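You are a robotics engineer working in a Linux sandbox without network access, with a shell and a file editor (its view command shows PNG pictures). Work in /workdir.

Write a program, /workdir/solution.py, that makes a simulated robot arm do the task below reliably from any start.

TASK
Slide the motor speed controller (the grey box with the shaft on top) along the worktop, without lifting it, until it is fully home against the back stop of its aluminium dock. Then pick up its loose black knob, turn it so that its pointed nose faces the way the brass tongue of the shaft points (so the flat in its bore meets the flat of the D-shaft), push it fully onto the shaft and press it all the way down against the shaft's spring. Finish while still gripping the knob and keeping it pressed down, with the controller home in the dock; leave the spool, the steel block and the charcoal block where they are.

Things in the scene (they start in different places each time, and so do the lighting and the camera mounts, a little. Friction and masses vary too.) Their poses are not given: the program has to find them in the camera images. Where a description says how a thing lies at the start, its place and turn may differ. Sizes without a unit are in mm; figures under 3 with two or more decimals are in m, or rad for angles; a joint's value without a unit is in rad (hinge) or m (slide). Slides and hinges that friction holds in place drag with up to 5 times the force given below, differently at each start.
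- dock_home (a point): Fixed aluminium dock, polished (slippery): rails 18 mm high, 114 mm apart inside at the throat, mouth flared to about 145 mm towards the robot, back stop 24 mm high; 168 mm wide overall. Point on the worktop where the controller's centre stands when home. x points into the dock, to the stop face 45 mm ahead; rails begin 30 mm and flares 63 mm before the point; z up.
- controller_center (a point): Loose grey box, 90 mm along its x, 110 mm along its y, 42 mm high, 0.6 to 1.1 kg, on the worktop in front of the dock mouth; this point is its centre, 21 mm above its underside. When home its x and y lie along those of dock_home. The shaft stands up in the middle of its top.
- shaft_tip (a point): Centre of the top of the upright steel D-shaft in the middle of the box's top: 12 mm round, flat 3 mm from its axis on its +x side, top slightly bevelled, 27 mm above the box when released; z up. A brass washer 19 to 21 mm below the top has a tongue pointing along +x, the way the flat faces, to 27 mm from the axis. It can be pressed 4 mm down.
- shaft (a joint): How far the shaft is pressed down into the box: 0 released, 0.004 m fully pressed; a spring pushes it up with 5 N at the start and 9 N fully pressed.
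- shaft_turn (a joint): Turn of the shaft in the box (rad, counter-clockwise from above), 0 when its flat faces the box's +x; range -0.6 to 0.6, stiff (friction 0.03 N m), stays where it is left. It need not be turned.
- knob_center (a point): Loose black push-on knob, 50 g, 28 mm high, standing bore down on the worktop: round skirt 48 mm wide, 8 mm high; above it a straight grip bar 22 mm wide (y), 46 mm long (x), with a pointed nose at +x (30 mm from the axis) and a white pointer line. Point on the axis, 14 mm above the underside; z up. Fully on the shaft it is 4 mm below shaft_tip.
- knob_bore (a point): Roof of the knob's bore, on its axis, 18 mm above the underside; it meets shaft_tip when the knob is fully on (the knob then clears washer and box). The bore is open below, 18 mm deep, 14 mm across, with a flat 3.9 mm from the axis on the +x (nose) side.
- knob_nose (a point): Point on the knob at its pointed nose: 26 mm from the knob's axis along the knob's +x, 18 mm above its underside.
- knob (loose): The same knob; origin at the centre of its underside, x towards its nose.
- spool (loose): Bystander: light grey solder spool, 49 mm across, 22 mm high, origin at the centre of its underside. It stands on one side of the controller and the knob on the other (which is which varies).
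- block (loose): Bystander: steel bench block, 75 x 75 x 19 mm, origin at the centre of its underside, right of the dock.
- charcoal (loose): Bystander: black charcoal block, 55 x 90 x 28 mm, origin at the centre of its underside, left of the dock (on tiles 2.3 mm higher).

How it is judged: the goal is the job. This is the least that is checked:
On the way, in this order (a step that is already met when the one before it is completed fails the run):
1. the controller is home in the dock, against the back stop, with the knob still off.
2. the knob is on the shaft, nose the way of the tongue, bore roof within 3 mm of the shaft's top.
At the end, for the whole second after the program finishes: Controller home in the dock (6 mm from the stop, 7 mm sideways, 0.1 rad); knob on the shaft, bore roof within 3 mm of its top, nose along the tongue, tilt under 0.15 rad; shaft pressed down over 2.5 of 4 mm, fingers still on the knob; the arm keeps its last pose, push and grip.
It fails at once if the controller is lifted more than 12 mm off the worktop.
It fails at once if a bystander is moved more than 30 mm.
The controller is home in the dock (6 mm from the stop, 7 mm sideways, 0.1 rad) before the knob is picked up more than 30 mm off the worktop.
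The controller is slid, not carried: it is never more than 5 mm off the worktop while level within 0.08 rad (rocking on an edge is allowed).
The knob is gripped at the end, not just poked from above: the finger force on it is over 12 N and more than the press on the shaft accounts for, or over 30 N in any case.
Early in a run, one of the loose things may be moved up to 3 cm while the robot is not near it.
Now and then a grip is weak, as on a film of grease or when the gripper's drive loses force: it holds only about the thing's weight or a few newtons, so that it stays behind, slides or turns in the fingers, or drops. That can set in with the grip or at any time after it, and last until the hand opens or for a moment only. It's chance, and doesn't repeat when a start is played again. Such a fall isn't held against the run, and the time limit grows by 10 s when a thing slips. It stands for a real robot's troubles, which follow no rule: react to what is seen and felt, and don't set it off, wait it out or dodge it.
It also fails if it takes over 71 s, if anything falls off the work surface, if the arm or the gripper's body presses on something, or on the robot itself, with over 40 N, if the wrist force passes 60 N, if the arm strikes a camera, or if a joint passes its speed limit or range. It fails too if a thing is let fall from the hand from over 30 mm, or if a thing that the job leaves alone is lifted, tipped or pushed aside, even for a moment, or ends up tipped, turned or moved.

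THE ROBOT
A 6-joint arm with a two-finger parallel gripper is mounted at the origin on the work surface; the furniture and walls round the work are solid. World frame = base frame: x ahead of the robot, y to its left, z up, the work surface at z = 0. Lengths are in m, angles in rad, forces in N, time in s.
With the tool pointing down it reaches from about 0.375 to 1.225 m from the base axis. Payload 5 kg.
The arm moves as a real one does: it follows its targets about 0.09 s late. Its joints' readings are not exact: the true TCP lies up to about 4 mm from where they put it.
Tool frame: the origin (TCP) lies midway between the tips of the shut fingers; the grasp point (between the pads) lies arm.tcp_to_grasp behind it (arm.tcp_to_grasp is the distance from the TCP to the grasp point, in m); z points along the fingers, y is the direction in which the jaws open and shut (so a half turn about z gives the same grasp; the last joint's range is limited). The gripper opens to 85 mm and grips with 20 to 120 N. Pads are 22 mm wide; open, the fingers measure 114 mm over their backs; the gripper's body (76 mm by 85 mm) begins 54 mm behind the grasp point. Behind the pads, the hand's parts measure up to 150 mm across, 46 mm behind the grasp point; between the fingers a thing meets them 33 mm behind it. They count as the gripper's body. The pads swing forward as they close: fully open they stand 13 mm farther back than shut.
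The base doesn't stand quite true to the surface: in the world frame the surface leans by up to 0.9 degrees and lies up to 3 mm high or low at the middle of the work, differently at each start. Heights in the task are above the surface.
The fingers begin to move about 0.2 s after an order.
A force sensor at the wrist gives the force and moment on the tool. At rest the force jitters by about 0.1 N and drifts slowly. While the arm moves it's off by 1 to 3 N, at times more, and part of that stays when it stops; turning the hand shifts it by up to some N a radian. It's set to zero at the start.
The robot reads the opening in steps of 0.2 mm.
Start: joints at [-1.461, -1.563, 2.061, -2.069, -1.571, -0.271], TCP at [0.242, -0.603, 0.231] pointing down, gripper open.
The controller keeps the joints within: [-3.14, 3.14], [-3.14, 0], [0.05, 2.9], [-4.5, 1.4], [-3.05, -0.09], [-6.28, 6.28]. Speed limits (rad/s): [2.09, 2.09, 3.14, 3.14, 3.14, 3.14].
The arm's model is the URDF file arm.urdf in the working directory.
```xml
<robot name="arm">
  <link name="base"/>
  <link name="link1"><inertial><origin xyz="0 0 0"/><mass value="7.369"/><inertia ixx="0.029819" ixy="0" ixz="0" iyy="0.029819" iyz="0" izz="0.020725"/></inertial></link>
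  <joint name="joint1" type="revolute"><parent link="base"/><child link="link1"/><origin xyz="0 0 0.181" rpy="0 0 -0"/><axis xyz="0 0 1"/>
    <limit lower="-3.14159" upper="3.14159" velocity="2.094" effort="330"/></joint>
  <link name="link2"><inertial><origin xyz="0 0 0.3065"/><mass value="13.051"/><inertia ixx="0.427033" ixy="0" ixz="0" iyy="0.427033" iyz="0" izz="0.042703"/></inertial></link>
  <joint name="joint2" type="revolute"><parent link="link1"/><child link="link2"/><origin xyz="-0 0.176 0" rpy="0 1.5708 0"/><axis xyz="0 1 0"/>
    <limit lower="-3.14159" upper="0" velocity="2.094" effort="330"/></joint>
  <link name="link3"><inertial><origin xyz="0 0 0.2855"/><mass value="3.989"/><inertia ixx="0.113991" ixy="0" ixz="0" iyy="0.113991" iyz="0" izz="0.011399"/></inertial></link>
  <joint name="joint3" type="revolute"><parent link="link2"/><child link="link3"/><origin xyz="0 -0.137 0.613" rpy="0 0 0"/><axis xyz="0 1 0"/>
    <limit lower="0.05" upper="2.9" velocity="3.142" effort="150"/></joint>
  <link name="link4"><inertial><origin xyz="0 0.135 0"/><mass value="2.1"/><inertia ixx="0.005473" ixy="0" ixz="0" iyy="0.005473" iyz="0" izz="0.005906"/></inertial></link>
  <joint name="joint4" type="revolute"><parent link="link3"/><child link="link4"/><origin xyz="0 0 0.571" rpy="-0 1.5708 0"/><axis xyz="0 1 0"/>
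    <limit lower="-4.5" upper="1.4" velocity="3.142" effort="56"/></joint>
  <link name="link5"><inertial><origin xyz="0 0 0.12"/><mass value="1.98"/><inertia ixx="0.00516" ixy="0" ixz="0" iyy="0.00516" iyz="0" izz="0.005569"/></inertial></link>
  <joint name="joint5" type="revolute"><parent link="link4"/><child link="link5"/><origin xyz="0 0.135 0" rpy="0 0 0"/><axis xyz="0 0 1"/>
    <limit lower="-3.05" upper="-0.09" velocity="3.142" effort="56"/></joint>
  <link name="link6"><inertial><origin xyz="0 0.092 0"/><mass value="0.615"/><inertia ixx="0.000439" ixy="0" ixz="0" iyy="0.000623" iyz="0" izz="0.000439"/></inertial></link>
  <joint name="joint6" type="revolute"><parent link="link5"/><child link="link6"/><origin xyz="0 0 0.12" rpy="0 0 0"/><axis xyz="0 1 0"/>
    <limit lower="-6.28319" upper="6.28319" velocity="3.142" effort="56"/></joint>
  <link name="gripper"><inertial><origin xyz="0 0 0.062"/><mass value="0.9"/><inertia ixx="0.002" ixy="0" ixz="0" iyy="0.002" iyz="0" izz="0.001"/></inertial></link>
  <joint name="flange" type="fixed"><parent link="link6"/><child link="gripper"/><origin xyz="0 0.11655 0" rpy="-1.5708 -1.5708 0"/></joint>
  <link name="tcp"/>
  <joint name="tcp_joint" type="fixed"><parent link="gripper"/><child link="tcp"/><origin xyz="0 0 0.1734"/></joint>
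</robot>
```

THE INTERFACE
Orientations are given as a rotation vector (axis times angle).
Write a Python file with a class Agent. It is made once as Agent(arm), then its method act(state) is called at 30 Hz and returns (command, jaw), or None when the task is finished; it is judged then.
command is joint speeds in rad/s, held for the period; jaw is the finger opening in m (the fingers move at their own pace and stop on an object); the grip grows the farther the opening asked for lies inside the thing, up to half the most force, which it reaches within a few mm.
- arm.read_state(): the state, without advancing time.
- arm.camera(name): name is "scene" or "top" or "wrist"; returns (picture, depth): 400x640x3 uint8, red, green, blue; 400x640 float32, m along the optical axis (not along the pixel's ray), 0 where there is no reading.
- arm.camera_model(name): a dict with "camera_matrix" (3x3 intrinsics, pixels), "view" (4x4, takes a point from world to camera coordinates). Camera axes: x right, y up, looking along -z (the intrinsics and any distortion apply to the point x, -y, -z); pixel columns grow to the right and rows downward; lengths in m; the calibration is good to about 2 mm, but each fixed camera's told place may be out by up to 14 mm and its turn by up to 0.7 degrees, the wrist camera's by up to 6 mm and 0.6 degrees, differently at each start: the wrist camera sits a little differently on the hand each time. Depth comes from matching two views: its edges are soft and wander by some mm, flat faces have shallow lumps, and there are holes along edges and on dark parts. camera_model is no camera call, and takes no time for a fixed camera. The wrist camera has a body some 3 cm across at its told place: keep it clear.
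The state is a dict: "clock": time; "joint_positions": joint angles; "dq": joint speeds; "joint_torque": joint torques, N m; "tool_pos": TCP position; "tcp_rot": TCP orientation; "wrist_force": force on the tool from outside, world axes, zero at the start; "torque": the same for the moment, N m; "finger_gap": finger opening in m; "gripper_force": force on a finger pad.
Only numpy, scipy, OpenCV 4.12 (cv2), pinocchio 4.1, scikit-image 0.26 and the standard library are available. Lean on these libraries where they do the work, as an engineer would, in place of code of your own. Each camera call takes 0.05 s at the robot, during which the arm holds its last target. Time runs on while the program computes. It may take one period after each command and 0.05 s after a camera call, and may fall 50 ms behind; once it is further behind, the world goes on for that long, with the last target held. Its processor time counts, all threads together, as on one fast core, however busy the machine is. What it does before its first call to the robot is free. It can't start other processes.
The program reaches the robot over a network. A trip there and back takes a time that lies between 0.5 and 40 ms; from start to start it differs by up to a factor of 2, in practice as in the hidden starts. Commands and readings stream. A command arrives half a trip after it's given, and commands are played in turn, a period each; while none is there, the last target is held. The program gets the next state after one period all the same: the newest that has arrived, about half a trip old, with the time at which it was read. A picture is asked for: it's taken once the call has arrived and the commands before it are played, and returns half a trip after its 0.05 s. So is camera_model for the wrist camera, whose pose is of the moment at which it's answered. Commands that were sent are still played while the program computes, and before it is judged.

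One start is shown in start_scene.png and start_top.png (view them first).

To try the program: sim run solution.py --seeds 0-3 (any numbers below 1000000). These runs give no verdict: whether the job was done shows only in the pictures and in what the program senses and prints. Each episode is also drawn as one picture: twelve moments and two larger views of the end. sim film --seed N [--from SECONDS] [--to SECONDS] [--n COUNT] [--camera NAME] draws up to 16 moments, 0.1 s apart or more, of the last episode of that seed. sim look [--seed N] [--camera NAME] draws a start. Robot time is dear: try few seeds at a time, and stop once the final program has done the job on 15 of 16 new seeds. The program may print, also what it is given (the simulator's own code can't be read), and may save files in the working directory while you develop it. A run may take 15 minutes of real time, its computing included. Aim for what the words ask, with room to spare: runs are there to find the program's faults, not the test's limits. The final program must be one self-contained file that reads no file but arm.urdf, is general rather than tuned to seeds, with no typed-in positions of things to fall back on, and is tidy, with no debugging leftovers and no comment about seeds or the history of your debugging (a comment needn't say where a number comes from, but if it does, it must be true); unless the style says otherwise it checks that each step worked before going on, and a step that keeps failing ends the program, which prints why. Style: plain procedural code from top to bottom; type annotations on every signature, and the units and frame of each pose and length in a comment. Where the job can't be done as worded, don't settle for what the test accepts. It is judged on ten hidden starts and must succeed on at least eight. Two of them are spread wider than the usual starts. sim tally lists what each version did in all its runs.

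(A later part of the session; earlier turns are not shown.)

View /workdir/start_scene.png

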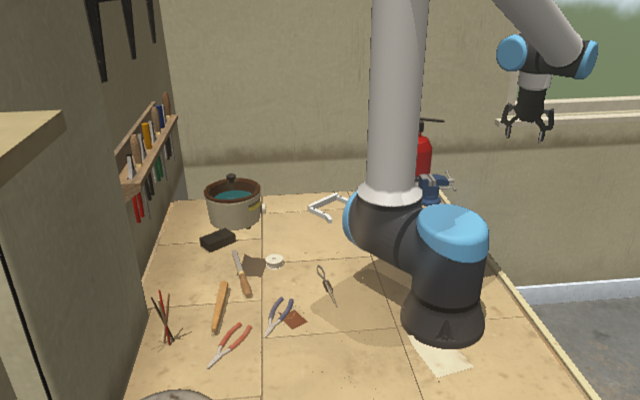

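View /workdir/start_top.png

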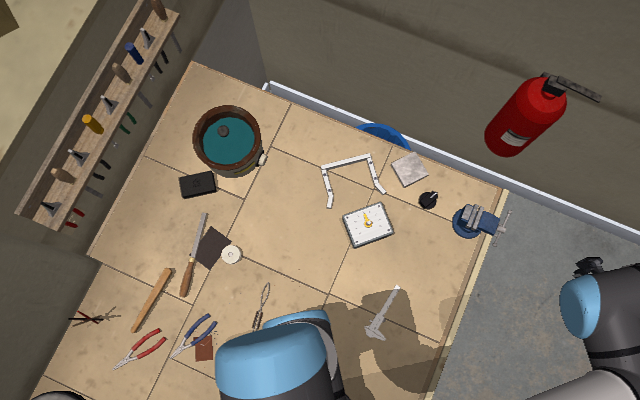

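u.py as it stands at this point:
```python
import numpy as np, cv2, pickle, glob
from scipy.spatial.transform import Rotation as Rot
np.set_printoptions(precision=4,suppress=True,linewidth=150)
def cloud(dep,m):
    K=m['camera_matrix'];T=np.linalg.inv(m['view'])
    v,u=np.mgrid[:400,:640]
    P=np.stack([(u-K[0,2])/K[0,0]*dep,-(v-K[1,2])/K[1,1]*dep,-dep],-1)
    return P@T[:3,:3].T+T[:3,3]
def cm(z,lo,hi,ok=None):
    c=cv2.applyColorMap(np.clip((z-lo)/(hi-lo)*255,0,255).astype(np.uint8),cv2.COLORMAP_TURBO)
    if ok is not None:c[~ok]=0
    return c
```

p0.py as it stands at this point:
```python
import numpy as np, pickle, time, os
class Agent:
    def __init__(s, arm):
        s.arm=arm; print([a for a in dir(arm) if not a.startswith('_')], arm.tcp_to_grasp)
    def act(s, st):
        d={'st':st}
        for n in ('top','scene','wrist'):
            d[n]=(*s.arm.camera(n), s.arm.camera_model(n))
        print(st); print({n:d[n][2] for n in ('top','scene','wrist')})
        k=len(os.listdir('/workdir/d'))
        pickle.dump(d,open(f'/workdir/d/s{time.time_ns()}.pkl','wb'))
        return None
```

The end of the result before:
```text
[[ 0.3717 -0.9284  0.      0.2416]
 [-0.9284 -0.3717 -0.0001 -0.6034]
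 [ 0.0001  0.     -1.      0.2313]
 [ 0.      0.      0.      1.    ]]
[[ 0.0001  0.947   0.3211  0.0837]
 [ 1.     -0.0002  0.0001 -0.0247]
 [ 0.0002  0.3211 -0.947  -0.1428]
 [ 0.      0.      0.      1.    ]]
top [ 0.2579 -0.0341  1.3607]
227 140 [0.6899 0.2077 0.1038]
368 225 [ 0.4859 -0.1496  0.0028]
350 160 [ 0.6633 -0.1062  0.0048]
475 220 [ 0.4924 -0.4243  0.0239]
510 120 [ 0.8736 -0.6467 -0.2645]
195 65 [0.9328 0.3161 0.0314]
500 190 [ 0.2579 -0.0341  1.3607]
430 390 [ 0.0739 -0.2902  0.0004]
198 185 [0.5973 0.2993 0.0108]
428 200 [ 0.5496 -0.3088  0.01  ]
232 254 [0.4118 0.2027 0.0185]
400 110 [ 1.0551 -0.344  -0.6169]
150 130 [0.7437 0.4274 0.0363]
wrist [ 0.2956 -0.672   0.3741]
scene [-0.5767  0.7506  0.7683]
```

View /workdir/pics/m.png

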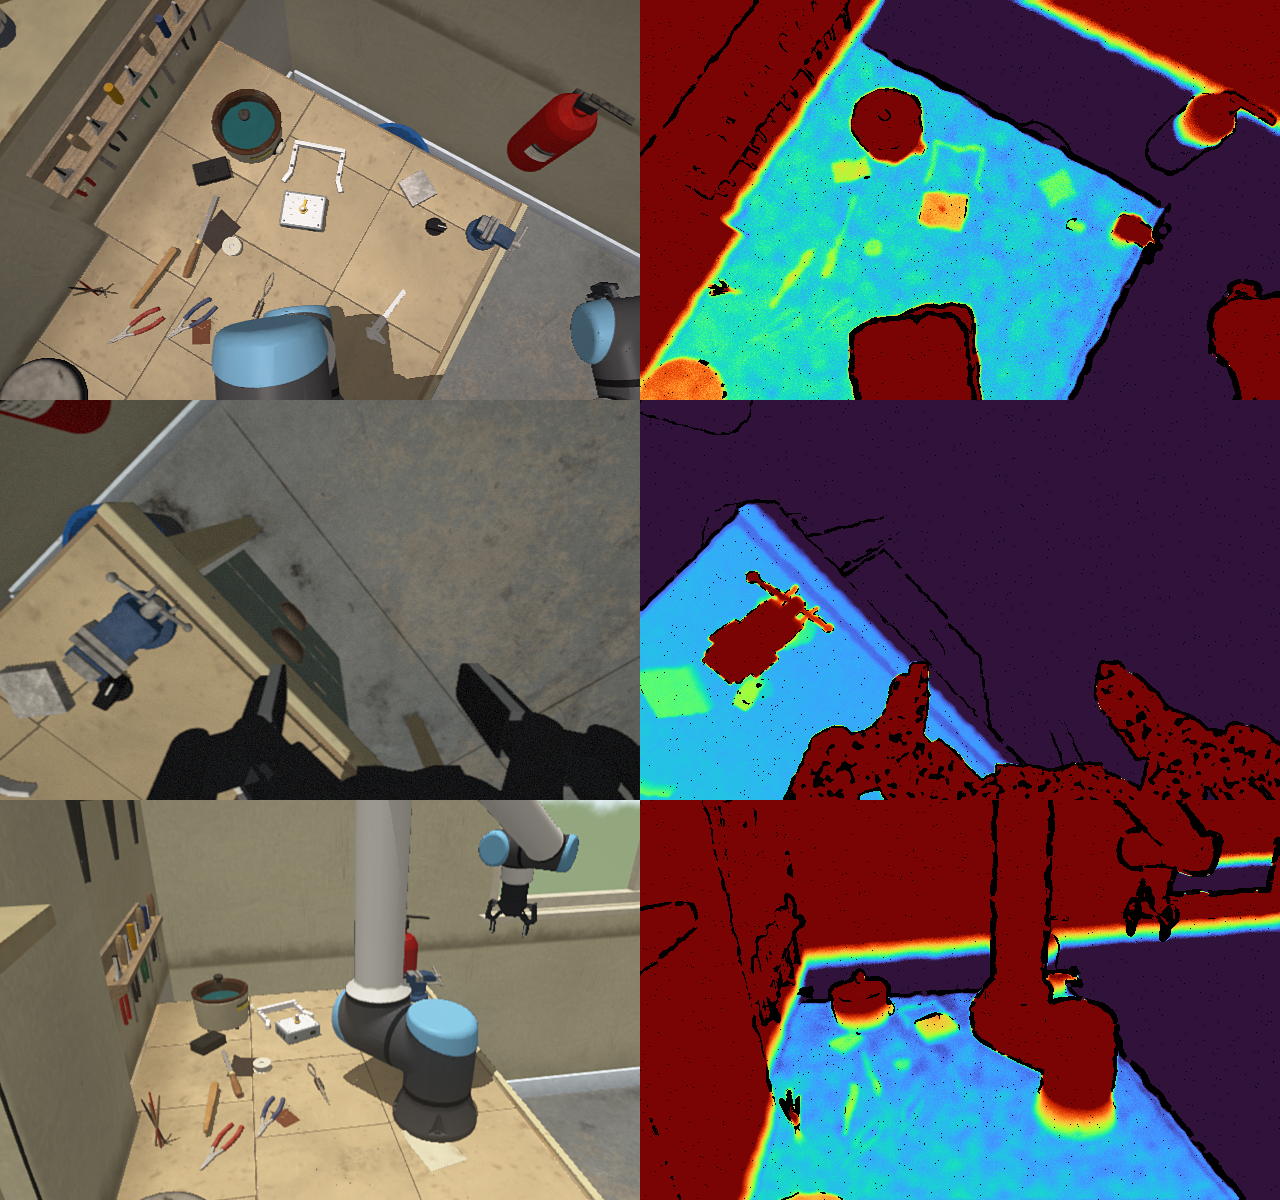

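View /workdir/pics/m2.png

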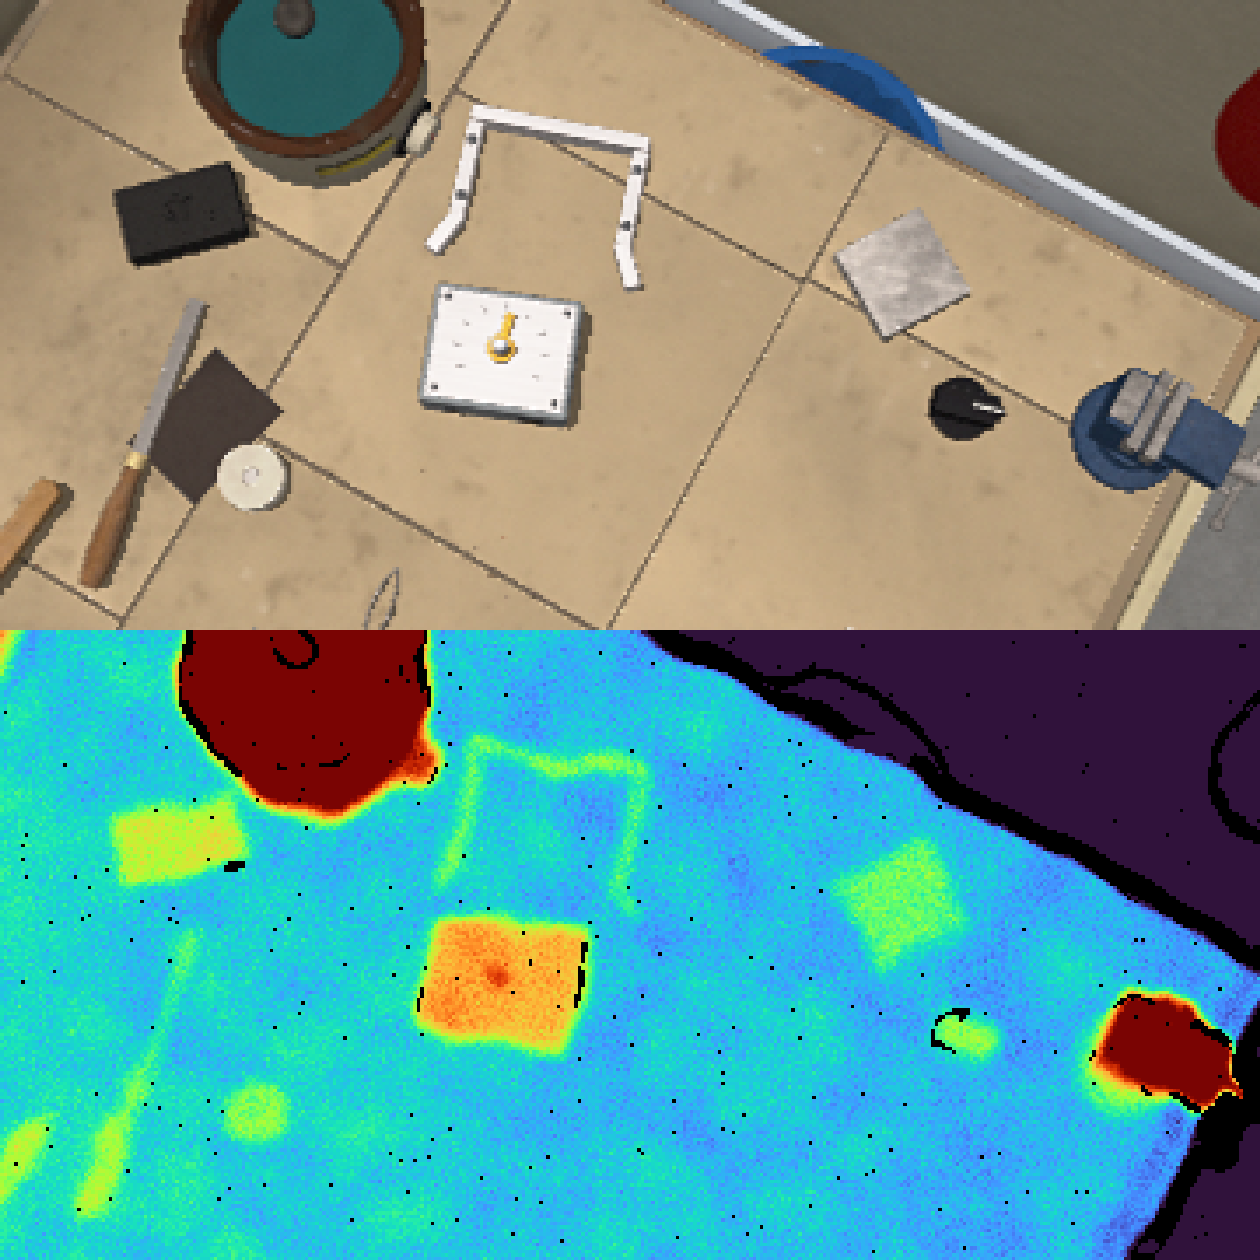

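```bash
cd /workdir; rm d/*; cat > p0.py <<'E'
import pickle, time
class Agent:
    def __init__(s, arm): s.arm=arm
    def act(s, st):
        pickle.dump((*s.arm.camera('top'), s.arm.camera_model('top')),open(f'/workdir/d/s{time.time_ns()}.pkl','wb'))
        return None
E
for i in $(seq 0 23); do sim run p0.py --seeds $i-$i >/dev/null; mv d/s*.pkl d/top$i.pk; done
python3 -c "
from u import *
o=[]
for i in range(24):
  im,dep,m=pickle.load(open(f'd/top{i}.pk','rb'))
  c=im[90:290,170:530,::-1].copy();cv2.putText(c,str(i),(5,20),0,.6,(0,255,0),2);o.append(c)
cv2.imwrite('pics/m.png',np.vstack([np.hstack(o[i:i+4]) for i in range(0,24,4)]))"
```

View /workdir/pics/m.png

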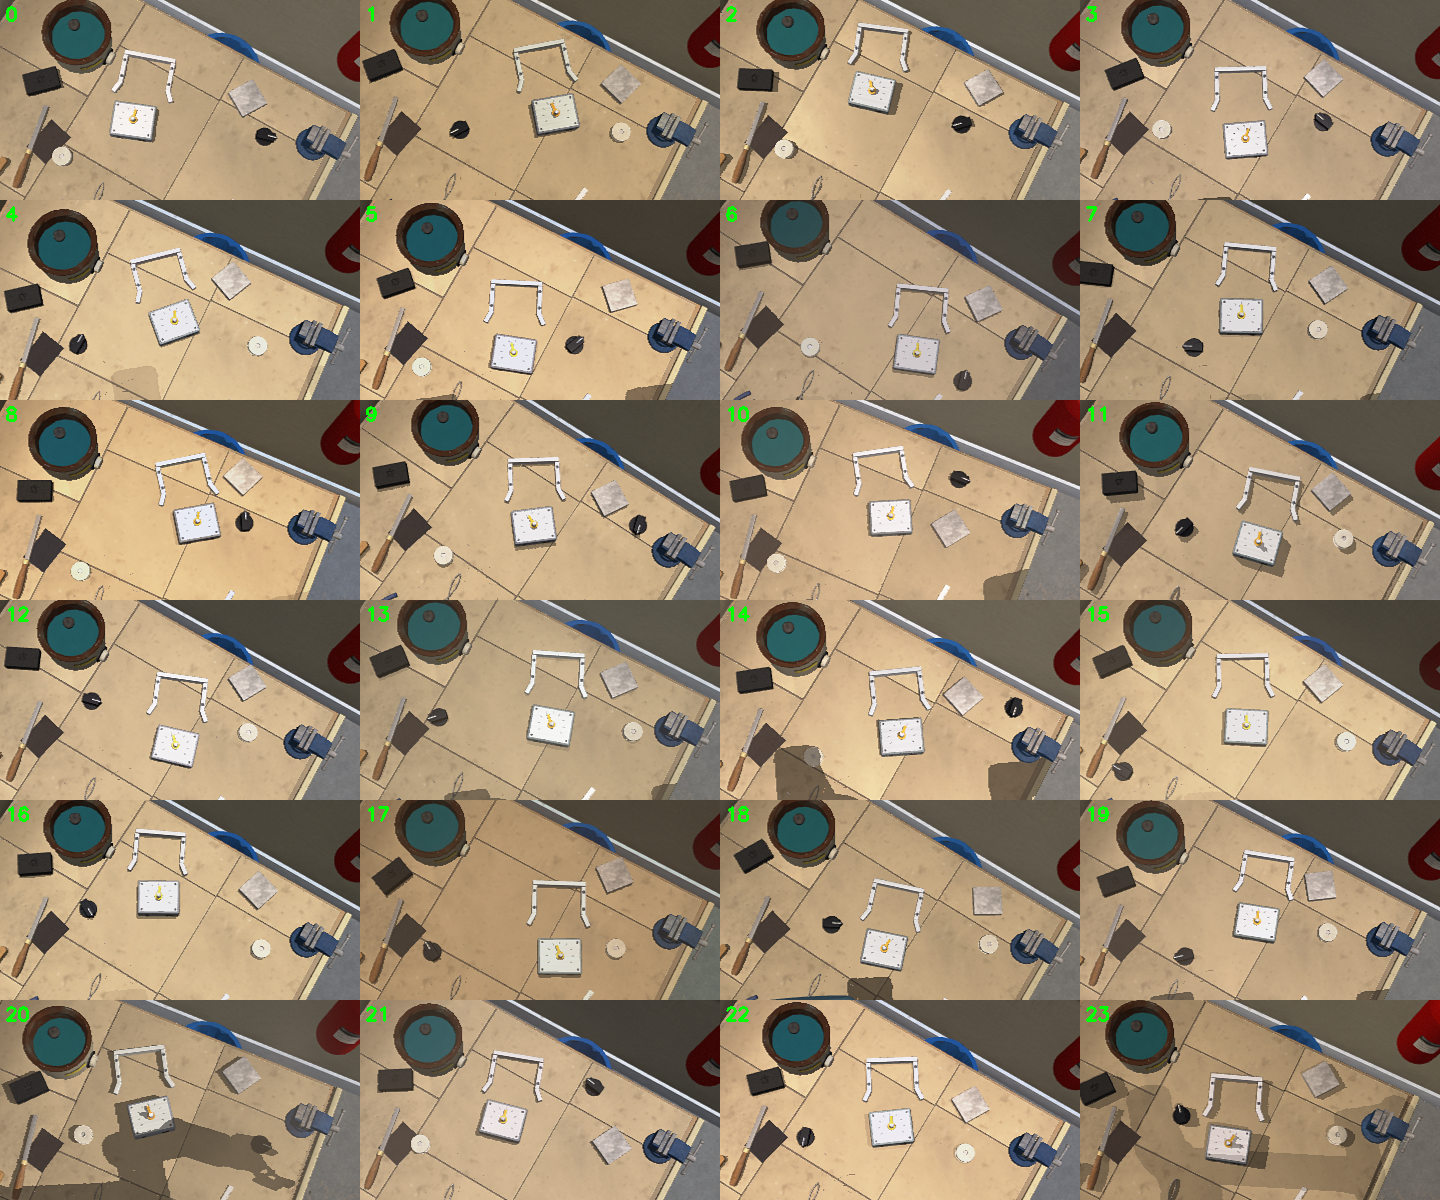

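```bash
cd /workdir; cat > p1.py <<'E'
import numpy as np, cv2, pickle, time, pinocchio as pin
from scipy.spatial.transform import Rotation as Rot
from scipy import ndimage as ndi
np.set_printoptions(precision=4,suppress=True,linewidth=150)
DT=1/30
def cloud(dep,m):
    K=m['camera_matrix'];T=np.linalg.inv(m['view'])
    v,u=np.mgrid[:400,:640]
    P=np.stack([(u-K[0,2])/K[0,0]*dep,-(v-K[1,2])/K[1,1]*dep,-dep],-1)
    return P@T[:3,:3].T+T[:3,3]
def down(yaw,tilt=0): return (Rot.from_euler('z',yaw)*Rot.from_euler('y',-tilt)*Rot.from_euler('x',np.pi)).as_matrix()
class Agent:
    def __init__(s, arm):
        s.arm=arm; s.m=pin.buildModelFromUrdf('arm.urdf'); s.d=s.m.createData(); s.f=s.m.getFrameId('tcp'); s.g=s.run(); s.jaw=.085; s.q=None; s.views=[]; s.log=[]
    def act(s, st):
        s.st=st
        if s.q is None: s.q=st['joint_positions'].copy()
        s.log.append((st,s.q.copy()))
        return next(s.g,None)
    def fk(s,q):
        pin.framesForwardKinematics(s.m,s.d,q); return s.d.oMf[s.f].homogeneous.copy()
    def ik(s,p,R,q):
        q=q.copy()
        for _ in range(30):
            T=s.fk(q); e=np.r_[p-T[:3,3],pin.log3(R@T[:3,:3].T)]
            if np.abs(e).max()<1e-6:break
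            J=pin.computeFrameJacobian(s.m,s.d,q,s.f,pin.LOCAL_WORLD_ALIGNED); d=np.linalg.solve(J,e); q+=d*min(1,.4/np.abs(d).max())
        return q
    def go(s,q):
        c=(q-s.q)/DT; s.q=q.copy(); return (c,s.jaw)
    def wait(s,t):
        for _ in range(int(t/DT)): yield s.go(s.q)
    def move(s,p,R,T):
        q1=s.ik(np.array(p),R,s.q);q0=s.q.copy();T=max(T,np.abs(q1-q0).max()*1.875/1.6);n=int(T/DT)
        for i in range(1,n+1):
            t=i/n; yield s.go(q0+(q1-q0)*(10*t**3-15*t**4+6*t**5))
    def snap(s,tag):
        yield from s.wait(.5)
        im,dep=s.arm.camera('wrist');m=s.arm.camera_model('wrist');st=s.arm.read_state()
        T=s.fk(st['joint_positions']); print(tag,st['clock'],(np.linalg.inv(T)@np.linalg.inv(m['view']))[:3,3]*1e3,(T[:3,3]-s.fk(s.q)[:3,3])*1e3,(T[:3,3]-st['tool_pos'])*1e3,st['wrist_force'],st['torque'])
        s.views.append((tag,im,dep,m,T))
    def run(s):
        im,dep=s.arm.camera('top');P=cloud(dep,s.arm.camera_model('top'))
        reg=(dep>0)&(P[...,0]>.3)&(P[...,0]<.75)&(P[...,1]>-.38)&(P[...,1]<.28)
        h=P[...,2]-np.median(P[reg][:,2])
        def blob(m,A):
            l,n=ndi.label(ndi.binary_opening(m,iterations=2));a=np.bincount(l.ravel())[1:];k=np.argmin(abs(a-A))+1;return P[l==k].mean(0)
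        b=blob(reg&(h>.03)&(h<.07),1500); k=blob(reg&(im.max(2)<70)&(h>.002),230);print(b,k)
        for i,(yaw,z,dx) in enumerate([(0,.16,.05),(0,.10,0),(-1.57,.10,0),(-3.14,.10,0),(1.2,.10,0),(0,.085,-.03)]):
            yield from s.move([b[0]+dx,b[1],z],down(yaw),1.)
            yield from s.snap(f'box{i}')
        yield from s.move([b[0],b[1],.14],down(0),1.)
        for i,(yaw,z) in enumerate([(0,.14),(0,.07),(-1.57,.07)]):
            yield from s.move([k[0],k[1],z],down(yaw),1.)
            yield from s.snap(f'knob{i}')
        s.jaw=0;yield from s.wait(1);yield from s.snap('shut')
        pickle.dump((s.views,s.log),open('/workdir/d/w.pkl','wb'))
E
sim run p1.py --seeds 1-1; mv d/w.pkl d/w1.pkl
python3 -c "
from u import *
V,L=pickle.load(open('d/w1.pkl','rb'))
o=[np.hstack([im[...,::-1],cm(cloud(dep,m)[...,2],-.01,.08,dep>0)]) for t,im,dep,m,T in V]
cv2.imwrite('pics/m.png',np.vstack([o[i] for i in (0,1,3,5)]));cv2.imwrite('pics/m2.png',np.vstack(o[6:]))"
```

View /workdir/pics/m.png

View /workdir/pics/m2.png

```text
seed 1: ran (22.17 s)
  peaks (forces smoothed over 0.04 s; joint_speed as a share of its limit): {'wrist_N': 4.63, 'joint_speed': 0.76}
  printed:
    [ 0.4918 -0.1419  0.0347] [0.6363 0.2689 0.0156]
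    box0 1.6583 [  83.6864  -24.6371 -142.7584] [-0.0175  0.0252 -0.0081] [-0.001  -0.     -0.0024] [ 1.6103  3.8795 -0.0449] [ 0.0211 -0.0022  0.0744]
    box1 3.225 [  83.6894  -24.6689 -142.7425] [-0.0238 -0.0085  0.009 ] [-0.0011  0.0002 -0.0022] [ 1.536   3.9925 -0.0111] [ 0.0252 -0.0129  0.0815]
    box2 5.625 [  83.6617  -24.6613 -142.7536] [-0.0067 -0.0137 -0.0022] [-0.0017  0.0008 -0.0022] [-0.9976 -0.3896  0.2205] [-0.017   0.0068  0.0023]
    box3 8.025 [  83.6747  -24.6595 -142.7392] [-0.0007 -0.017   0.008 ] [-0.0011  0.0014 -0.0022] [-6.02    2.2456  0.0094] [ 0.0062  0.0306 -0.0017]
    box4 10.8667 [  83.664   -24.6552 -142.7517] [-0.0197  0.0127 -0.0062] [-0.0005  0.0006 -0.0022] [-1.8096  6.7751 -0.1667] [0.0383 0.0041 0.0989]
    box5 12.7667 [  83.6549  -24.6557 -142.7148] [ 0.0263 -0.0077  0.0292] [-0.0011  0.0002 -0.0021] [1.3779 3.9887 0.328 ] [ 0.0119 -0.0064  0.0703]
    knob0 15.3333 [  83.6809  -24.6873 -142.7294] [-0.0035 -0.0364  0.0246] [-0.0011 -0.0008 -0.0029] [ 1.0451  4.495  -0.1226] [ 0.0373 -0.0164  0.0909]
    knob1 16.9 [  83.6716  -24.7008 -142.7504] [ 0.0023 -0.0446  0.0063] [-0.0014 -0.0008 -0.0029] [1.3314 4.5563 0.1321] [ 0.0359 -0.0245  0.0784]
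    knob2 19.3 [  83.6815  -24.662  -142.7467] [-0.0079  0.0028  0.0047] [-0.0014 -0.0008 -0.0029] [0.9959 4.4612 0.1883] [ 0.041  -0.0205  0.0759]
    shut 20.8667 [  83.6686  -24.698  -142.7593] [ 0.0107 -0.0423 -0.0051] [-0.0014 -0.0008 -0.0029] [1.2597 4.2552 0.2423] [ 0.045  -0.0269  0.0628]
seed 1 drawn, picture: /workdir/pics/film_26_1.png
1 run
```

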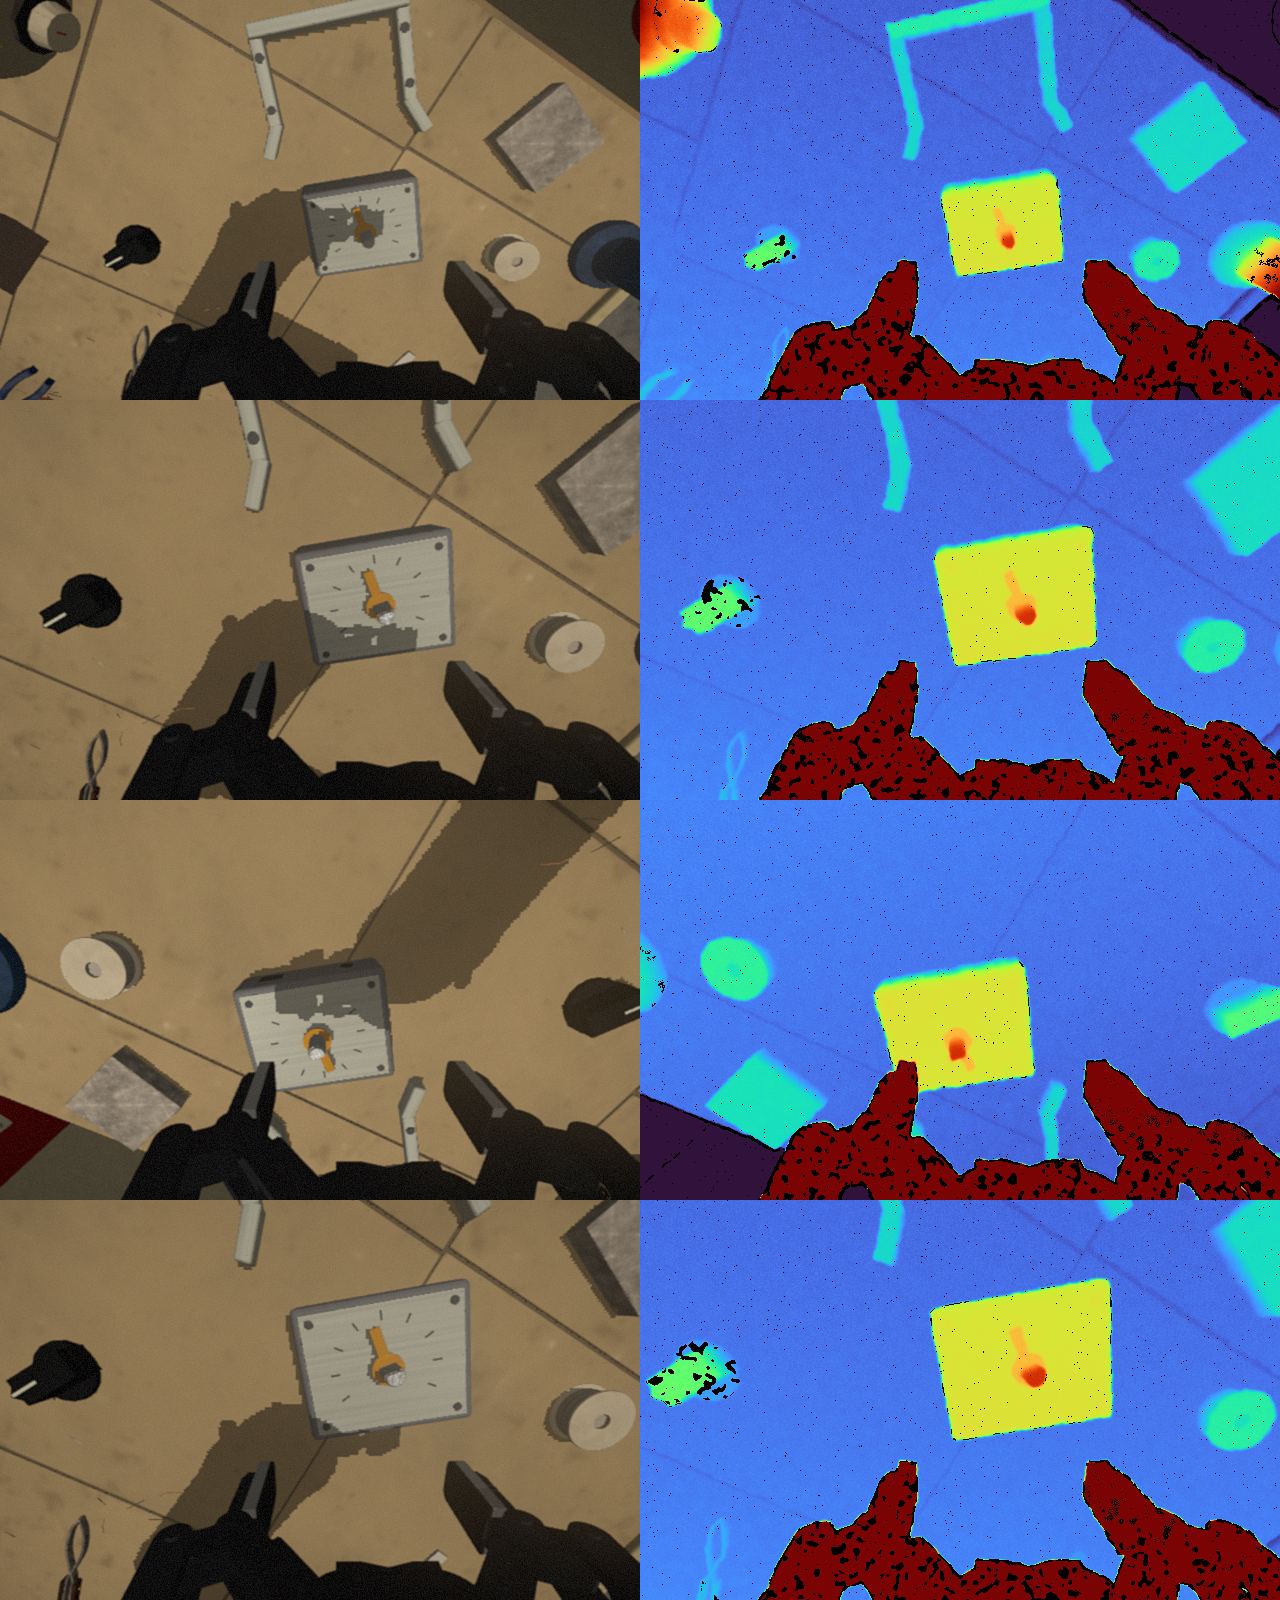

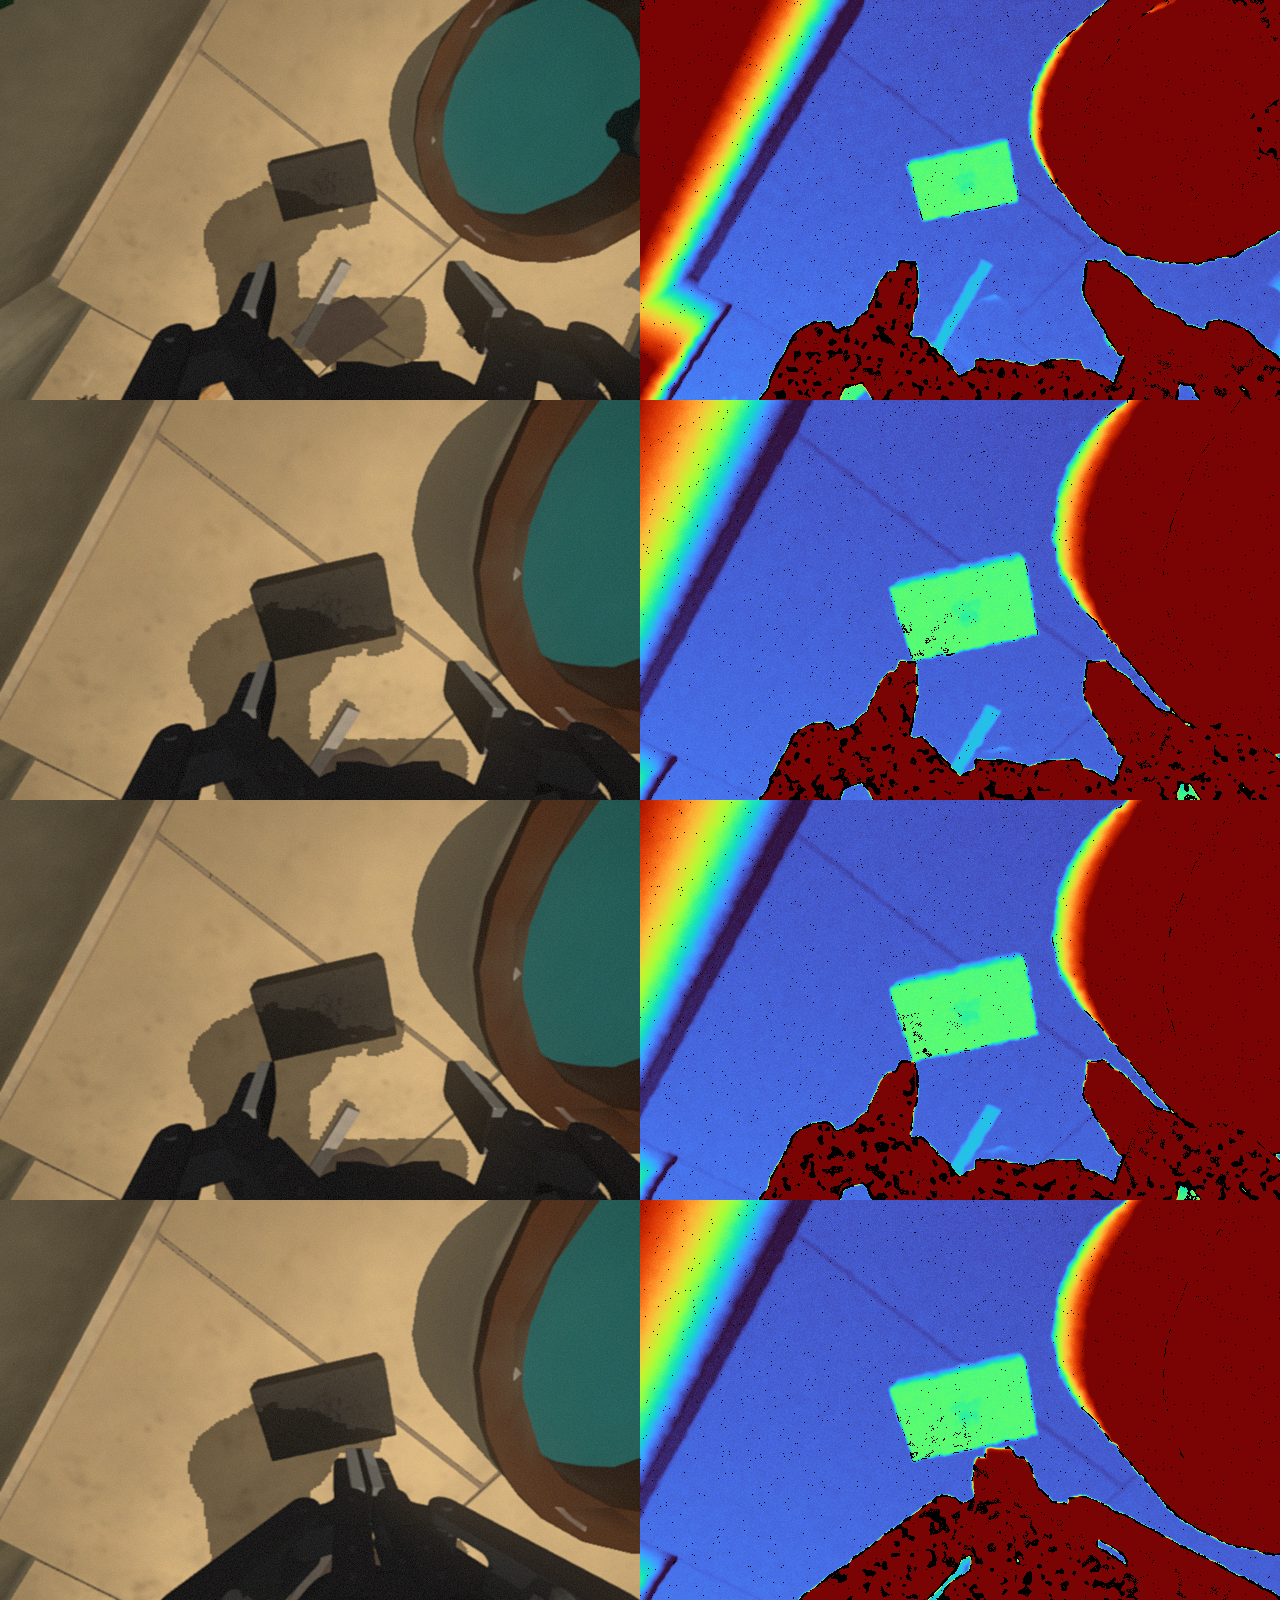

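```bash
cd /workdir; cat >> u.py <<'E'
def plane(P,ok):
    Q=P[ok][::7]; A=np.c_[Q[:,:2],np.ones(len(Q))]; c=np.array([0,0,np.median(Q[:,2])])
    for t in (.012,.006,.003,.002):
        k=abs(Q[:,2]-A@c)<t; c=np.linalg.lstsq(A[k],Q[k,2],rcond=None)[0]
    return c,np.std((Q[:,2]-A@c)[k])
def ortho(im,m,c,h,xy,half,res):
    n=int(2*half/res);g=(np.arange(n)-n/2+.5)*res
    X,Y=np.meshgrid(xy[0]-g,xy[1]-g,indexing='ij');Z=c[0]*X+c[1]*Y+c[2]+h
    Q=np.stack([X,Y,Z],-1)@m['view'][:3,:3].T+m['view'][:3,3];K=m['camera_matrix']
    return cv2.remap(im,(K[0,2]+K[0,0]*Q[...,0]/-Q[...,2]).astype('f4'),(K[1,2]+K[1,1]*Q[...,1]/Q[...,2]).astype('f4'),cv2.INTER_CUBIC)
E
python3 -c "
from u import *
V,L=pickle.load(open('d/w1.pkl','rb'))
print(V[0][3]['camera_matrix'])
o=[]
for t,im,dep,m,T in V[:6]:
  P=cloud(dep,m);c,s=plane(P,(dep>0)&(abs(P[...,2])<.02));h=P[...,2]-P[...,:2]@c[:2]-c[2]
  b=(dep>0)&(abs(h-.042)<.004)&(np.hypot(P[...,0]-.495,P[...,1]+.142)<.09)
  r=cv2.minAreaRect((P[b][:,:2]*1e3).astype('f4'));cb,sb=plane(P,b)
  tip=(dep>0)&(h>.062)&(np.hypot(P[...,0]-r[0][0]/1e3,P[...,1]-r[0][1]/1e3)<.012)
  print(t,c,s,np.median(h[b]),cb,sb,np.round(np.hstack(r),1),P[tip].mean(0),np.percentile(h[tip],80))
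  o.append(ortho(im[...,::-1].copy(),m,c,.05,np.array(r[0])/1e3,.04,.0002))
cv2.imwrite('pics/m.png',np.vstack([np.hstack(o[:3]),np.hstack(o[3:])]))
t,im,dep,m,T=V[0];P=cloud(dep,m);c,s=plane(P,(dep>0)&(abs(P[...,2])<.02))
a=ortho(im[...,::-1].copy(),m,c,.02,[.62,-.11],.125,.0005)
o=[a]
for k in (0,9):
  t,im,dep,m,T=V[k];P=(cloud(dep,m)[dep>0]-T[:3,3])@T[:3,:3];P=P[(P[:,2]<.02)&(P[:,2]>-.07)]*1e3
  c=np.zeros((500,500,3),'u1')
  for p in P:
    if abs(p[1])<80 and abs(p[0])<40: c[int(220+p[2]*3) if p[2]>-70 else 0,int(250+p[1]*3)]=255; c[int(380+p[0]*3)-1,int(250+p[1]*3)]=(0,255,255) if p[2]>-30 else 60
  c[220]=c[380]=c[:,250]=(0,0,255);o.append(c)
cv2.imwrite('pics/m2.png',np.hstack(o))
im,dep,m=pickle.load(open('d/top1.pk','rb'));P=cloud(dep,m)
print('pot',np.percentile(P[80:150,200:270,2],[50,90,99]),'vise',np.percentile(P[200:240,455:515,2][dep[200:240,455:515]>0],[50,90,99]))
"
```

View /workdir/pics/m.png

View /workdir/pics/m2.png

```text
[[297.1837   0.     320.1175]
 [  0.     297.1837 197.5655]
 [  0.       0.       1.    ]]
box0 [-0.0104  0.001   0.0074] 0.0007445016428903432 0.040357380205933165 [-0.013   0.0011  0.0491] 0.000731606773207287 [ 505.1 -159.6   89.2  107.1    9.3] [ 0.5052 -0.1596  0.0725] 0.06654335086462321
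box1 [-0.0104  0.0011  0.0077] 0.0006913600966046487 0.04036864141752396 [-0.0134  0.0002  0.0494] 0.0007030970019734807 [ 501.3 -144.5   88.5  136.9    9.7] [ 0.5013 -0.1443  0.1805] 0.18285552741164932
box2 [-0.0068 -0.0013  0.0056] 0.0006969735981714136 0.04037745570737247 [-0.0073  0.0002  0.0464] 0.0007092256181507414 [ 493.3 -157.6  131.   124.8    7.6] [ 0.493  -0.1513  0.1814] 0.18220098103760352
box3 [-0.0089 -0.0048  0.0061] 0.0007008160792185759 0.04035523872268194 [-0.0047 -0.0054  0.0442] 0.0007149093022666713 [ 502.8 -151.1   88.9  150.     9.4] [ 0.5005 -0.152   0.1591] 0.16071425607729453
box4 [-0.0126 -0.0019  0.0083] 0.0006992643499661497 0.040380771944711215 [-0.012  -0.0044  0.0479] 0.0006952153588485511 [ 480.3 -170.3  128.4  116.7    9.2] [ 0.4792 -0.1656  0.1429] 0.14434801644283088
<string>:11: RuntimeWarning: Mean of empty slice.
numpy/_core/_methods.py:136: RuntimeWarning: invalid value encountered in divide
  ret = um.true_divide(
Traceback (most recent call last):
  File "<string>", line 11, in <module>
    print(t,c,s,np.median(h[b]),cb,sb,np.round(np.hstack(r),1),P[tip].mean(0),np.percentile(h[tip],80))
                                                                              ~~~~~~~~~~~~~^^^^^^^^^^^
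IndexError: index -1 is out of bounds for axis 0 with size 0
```

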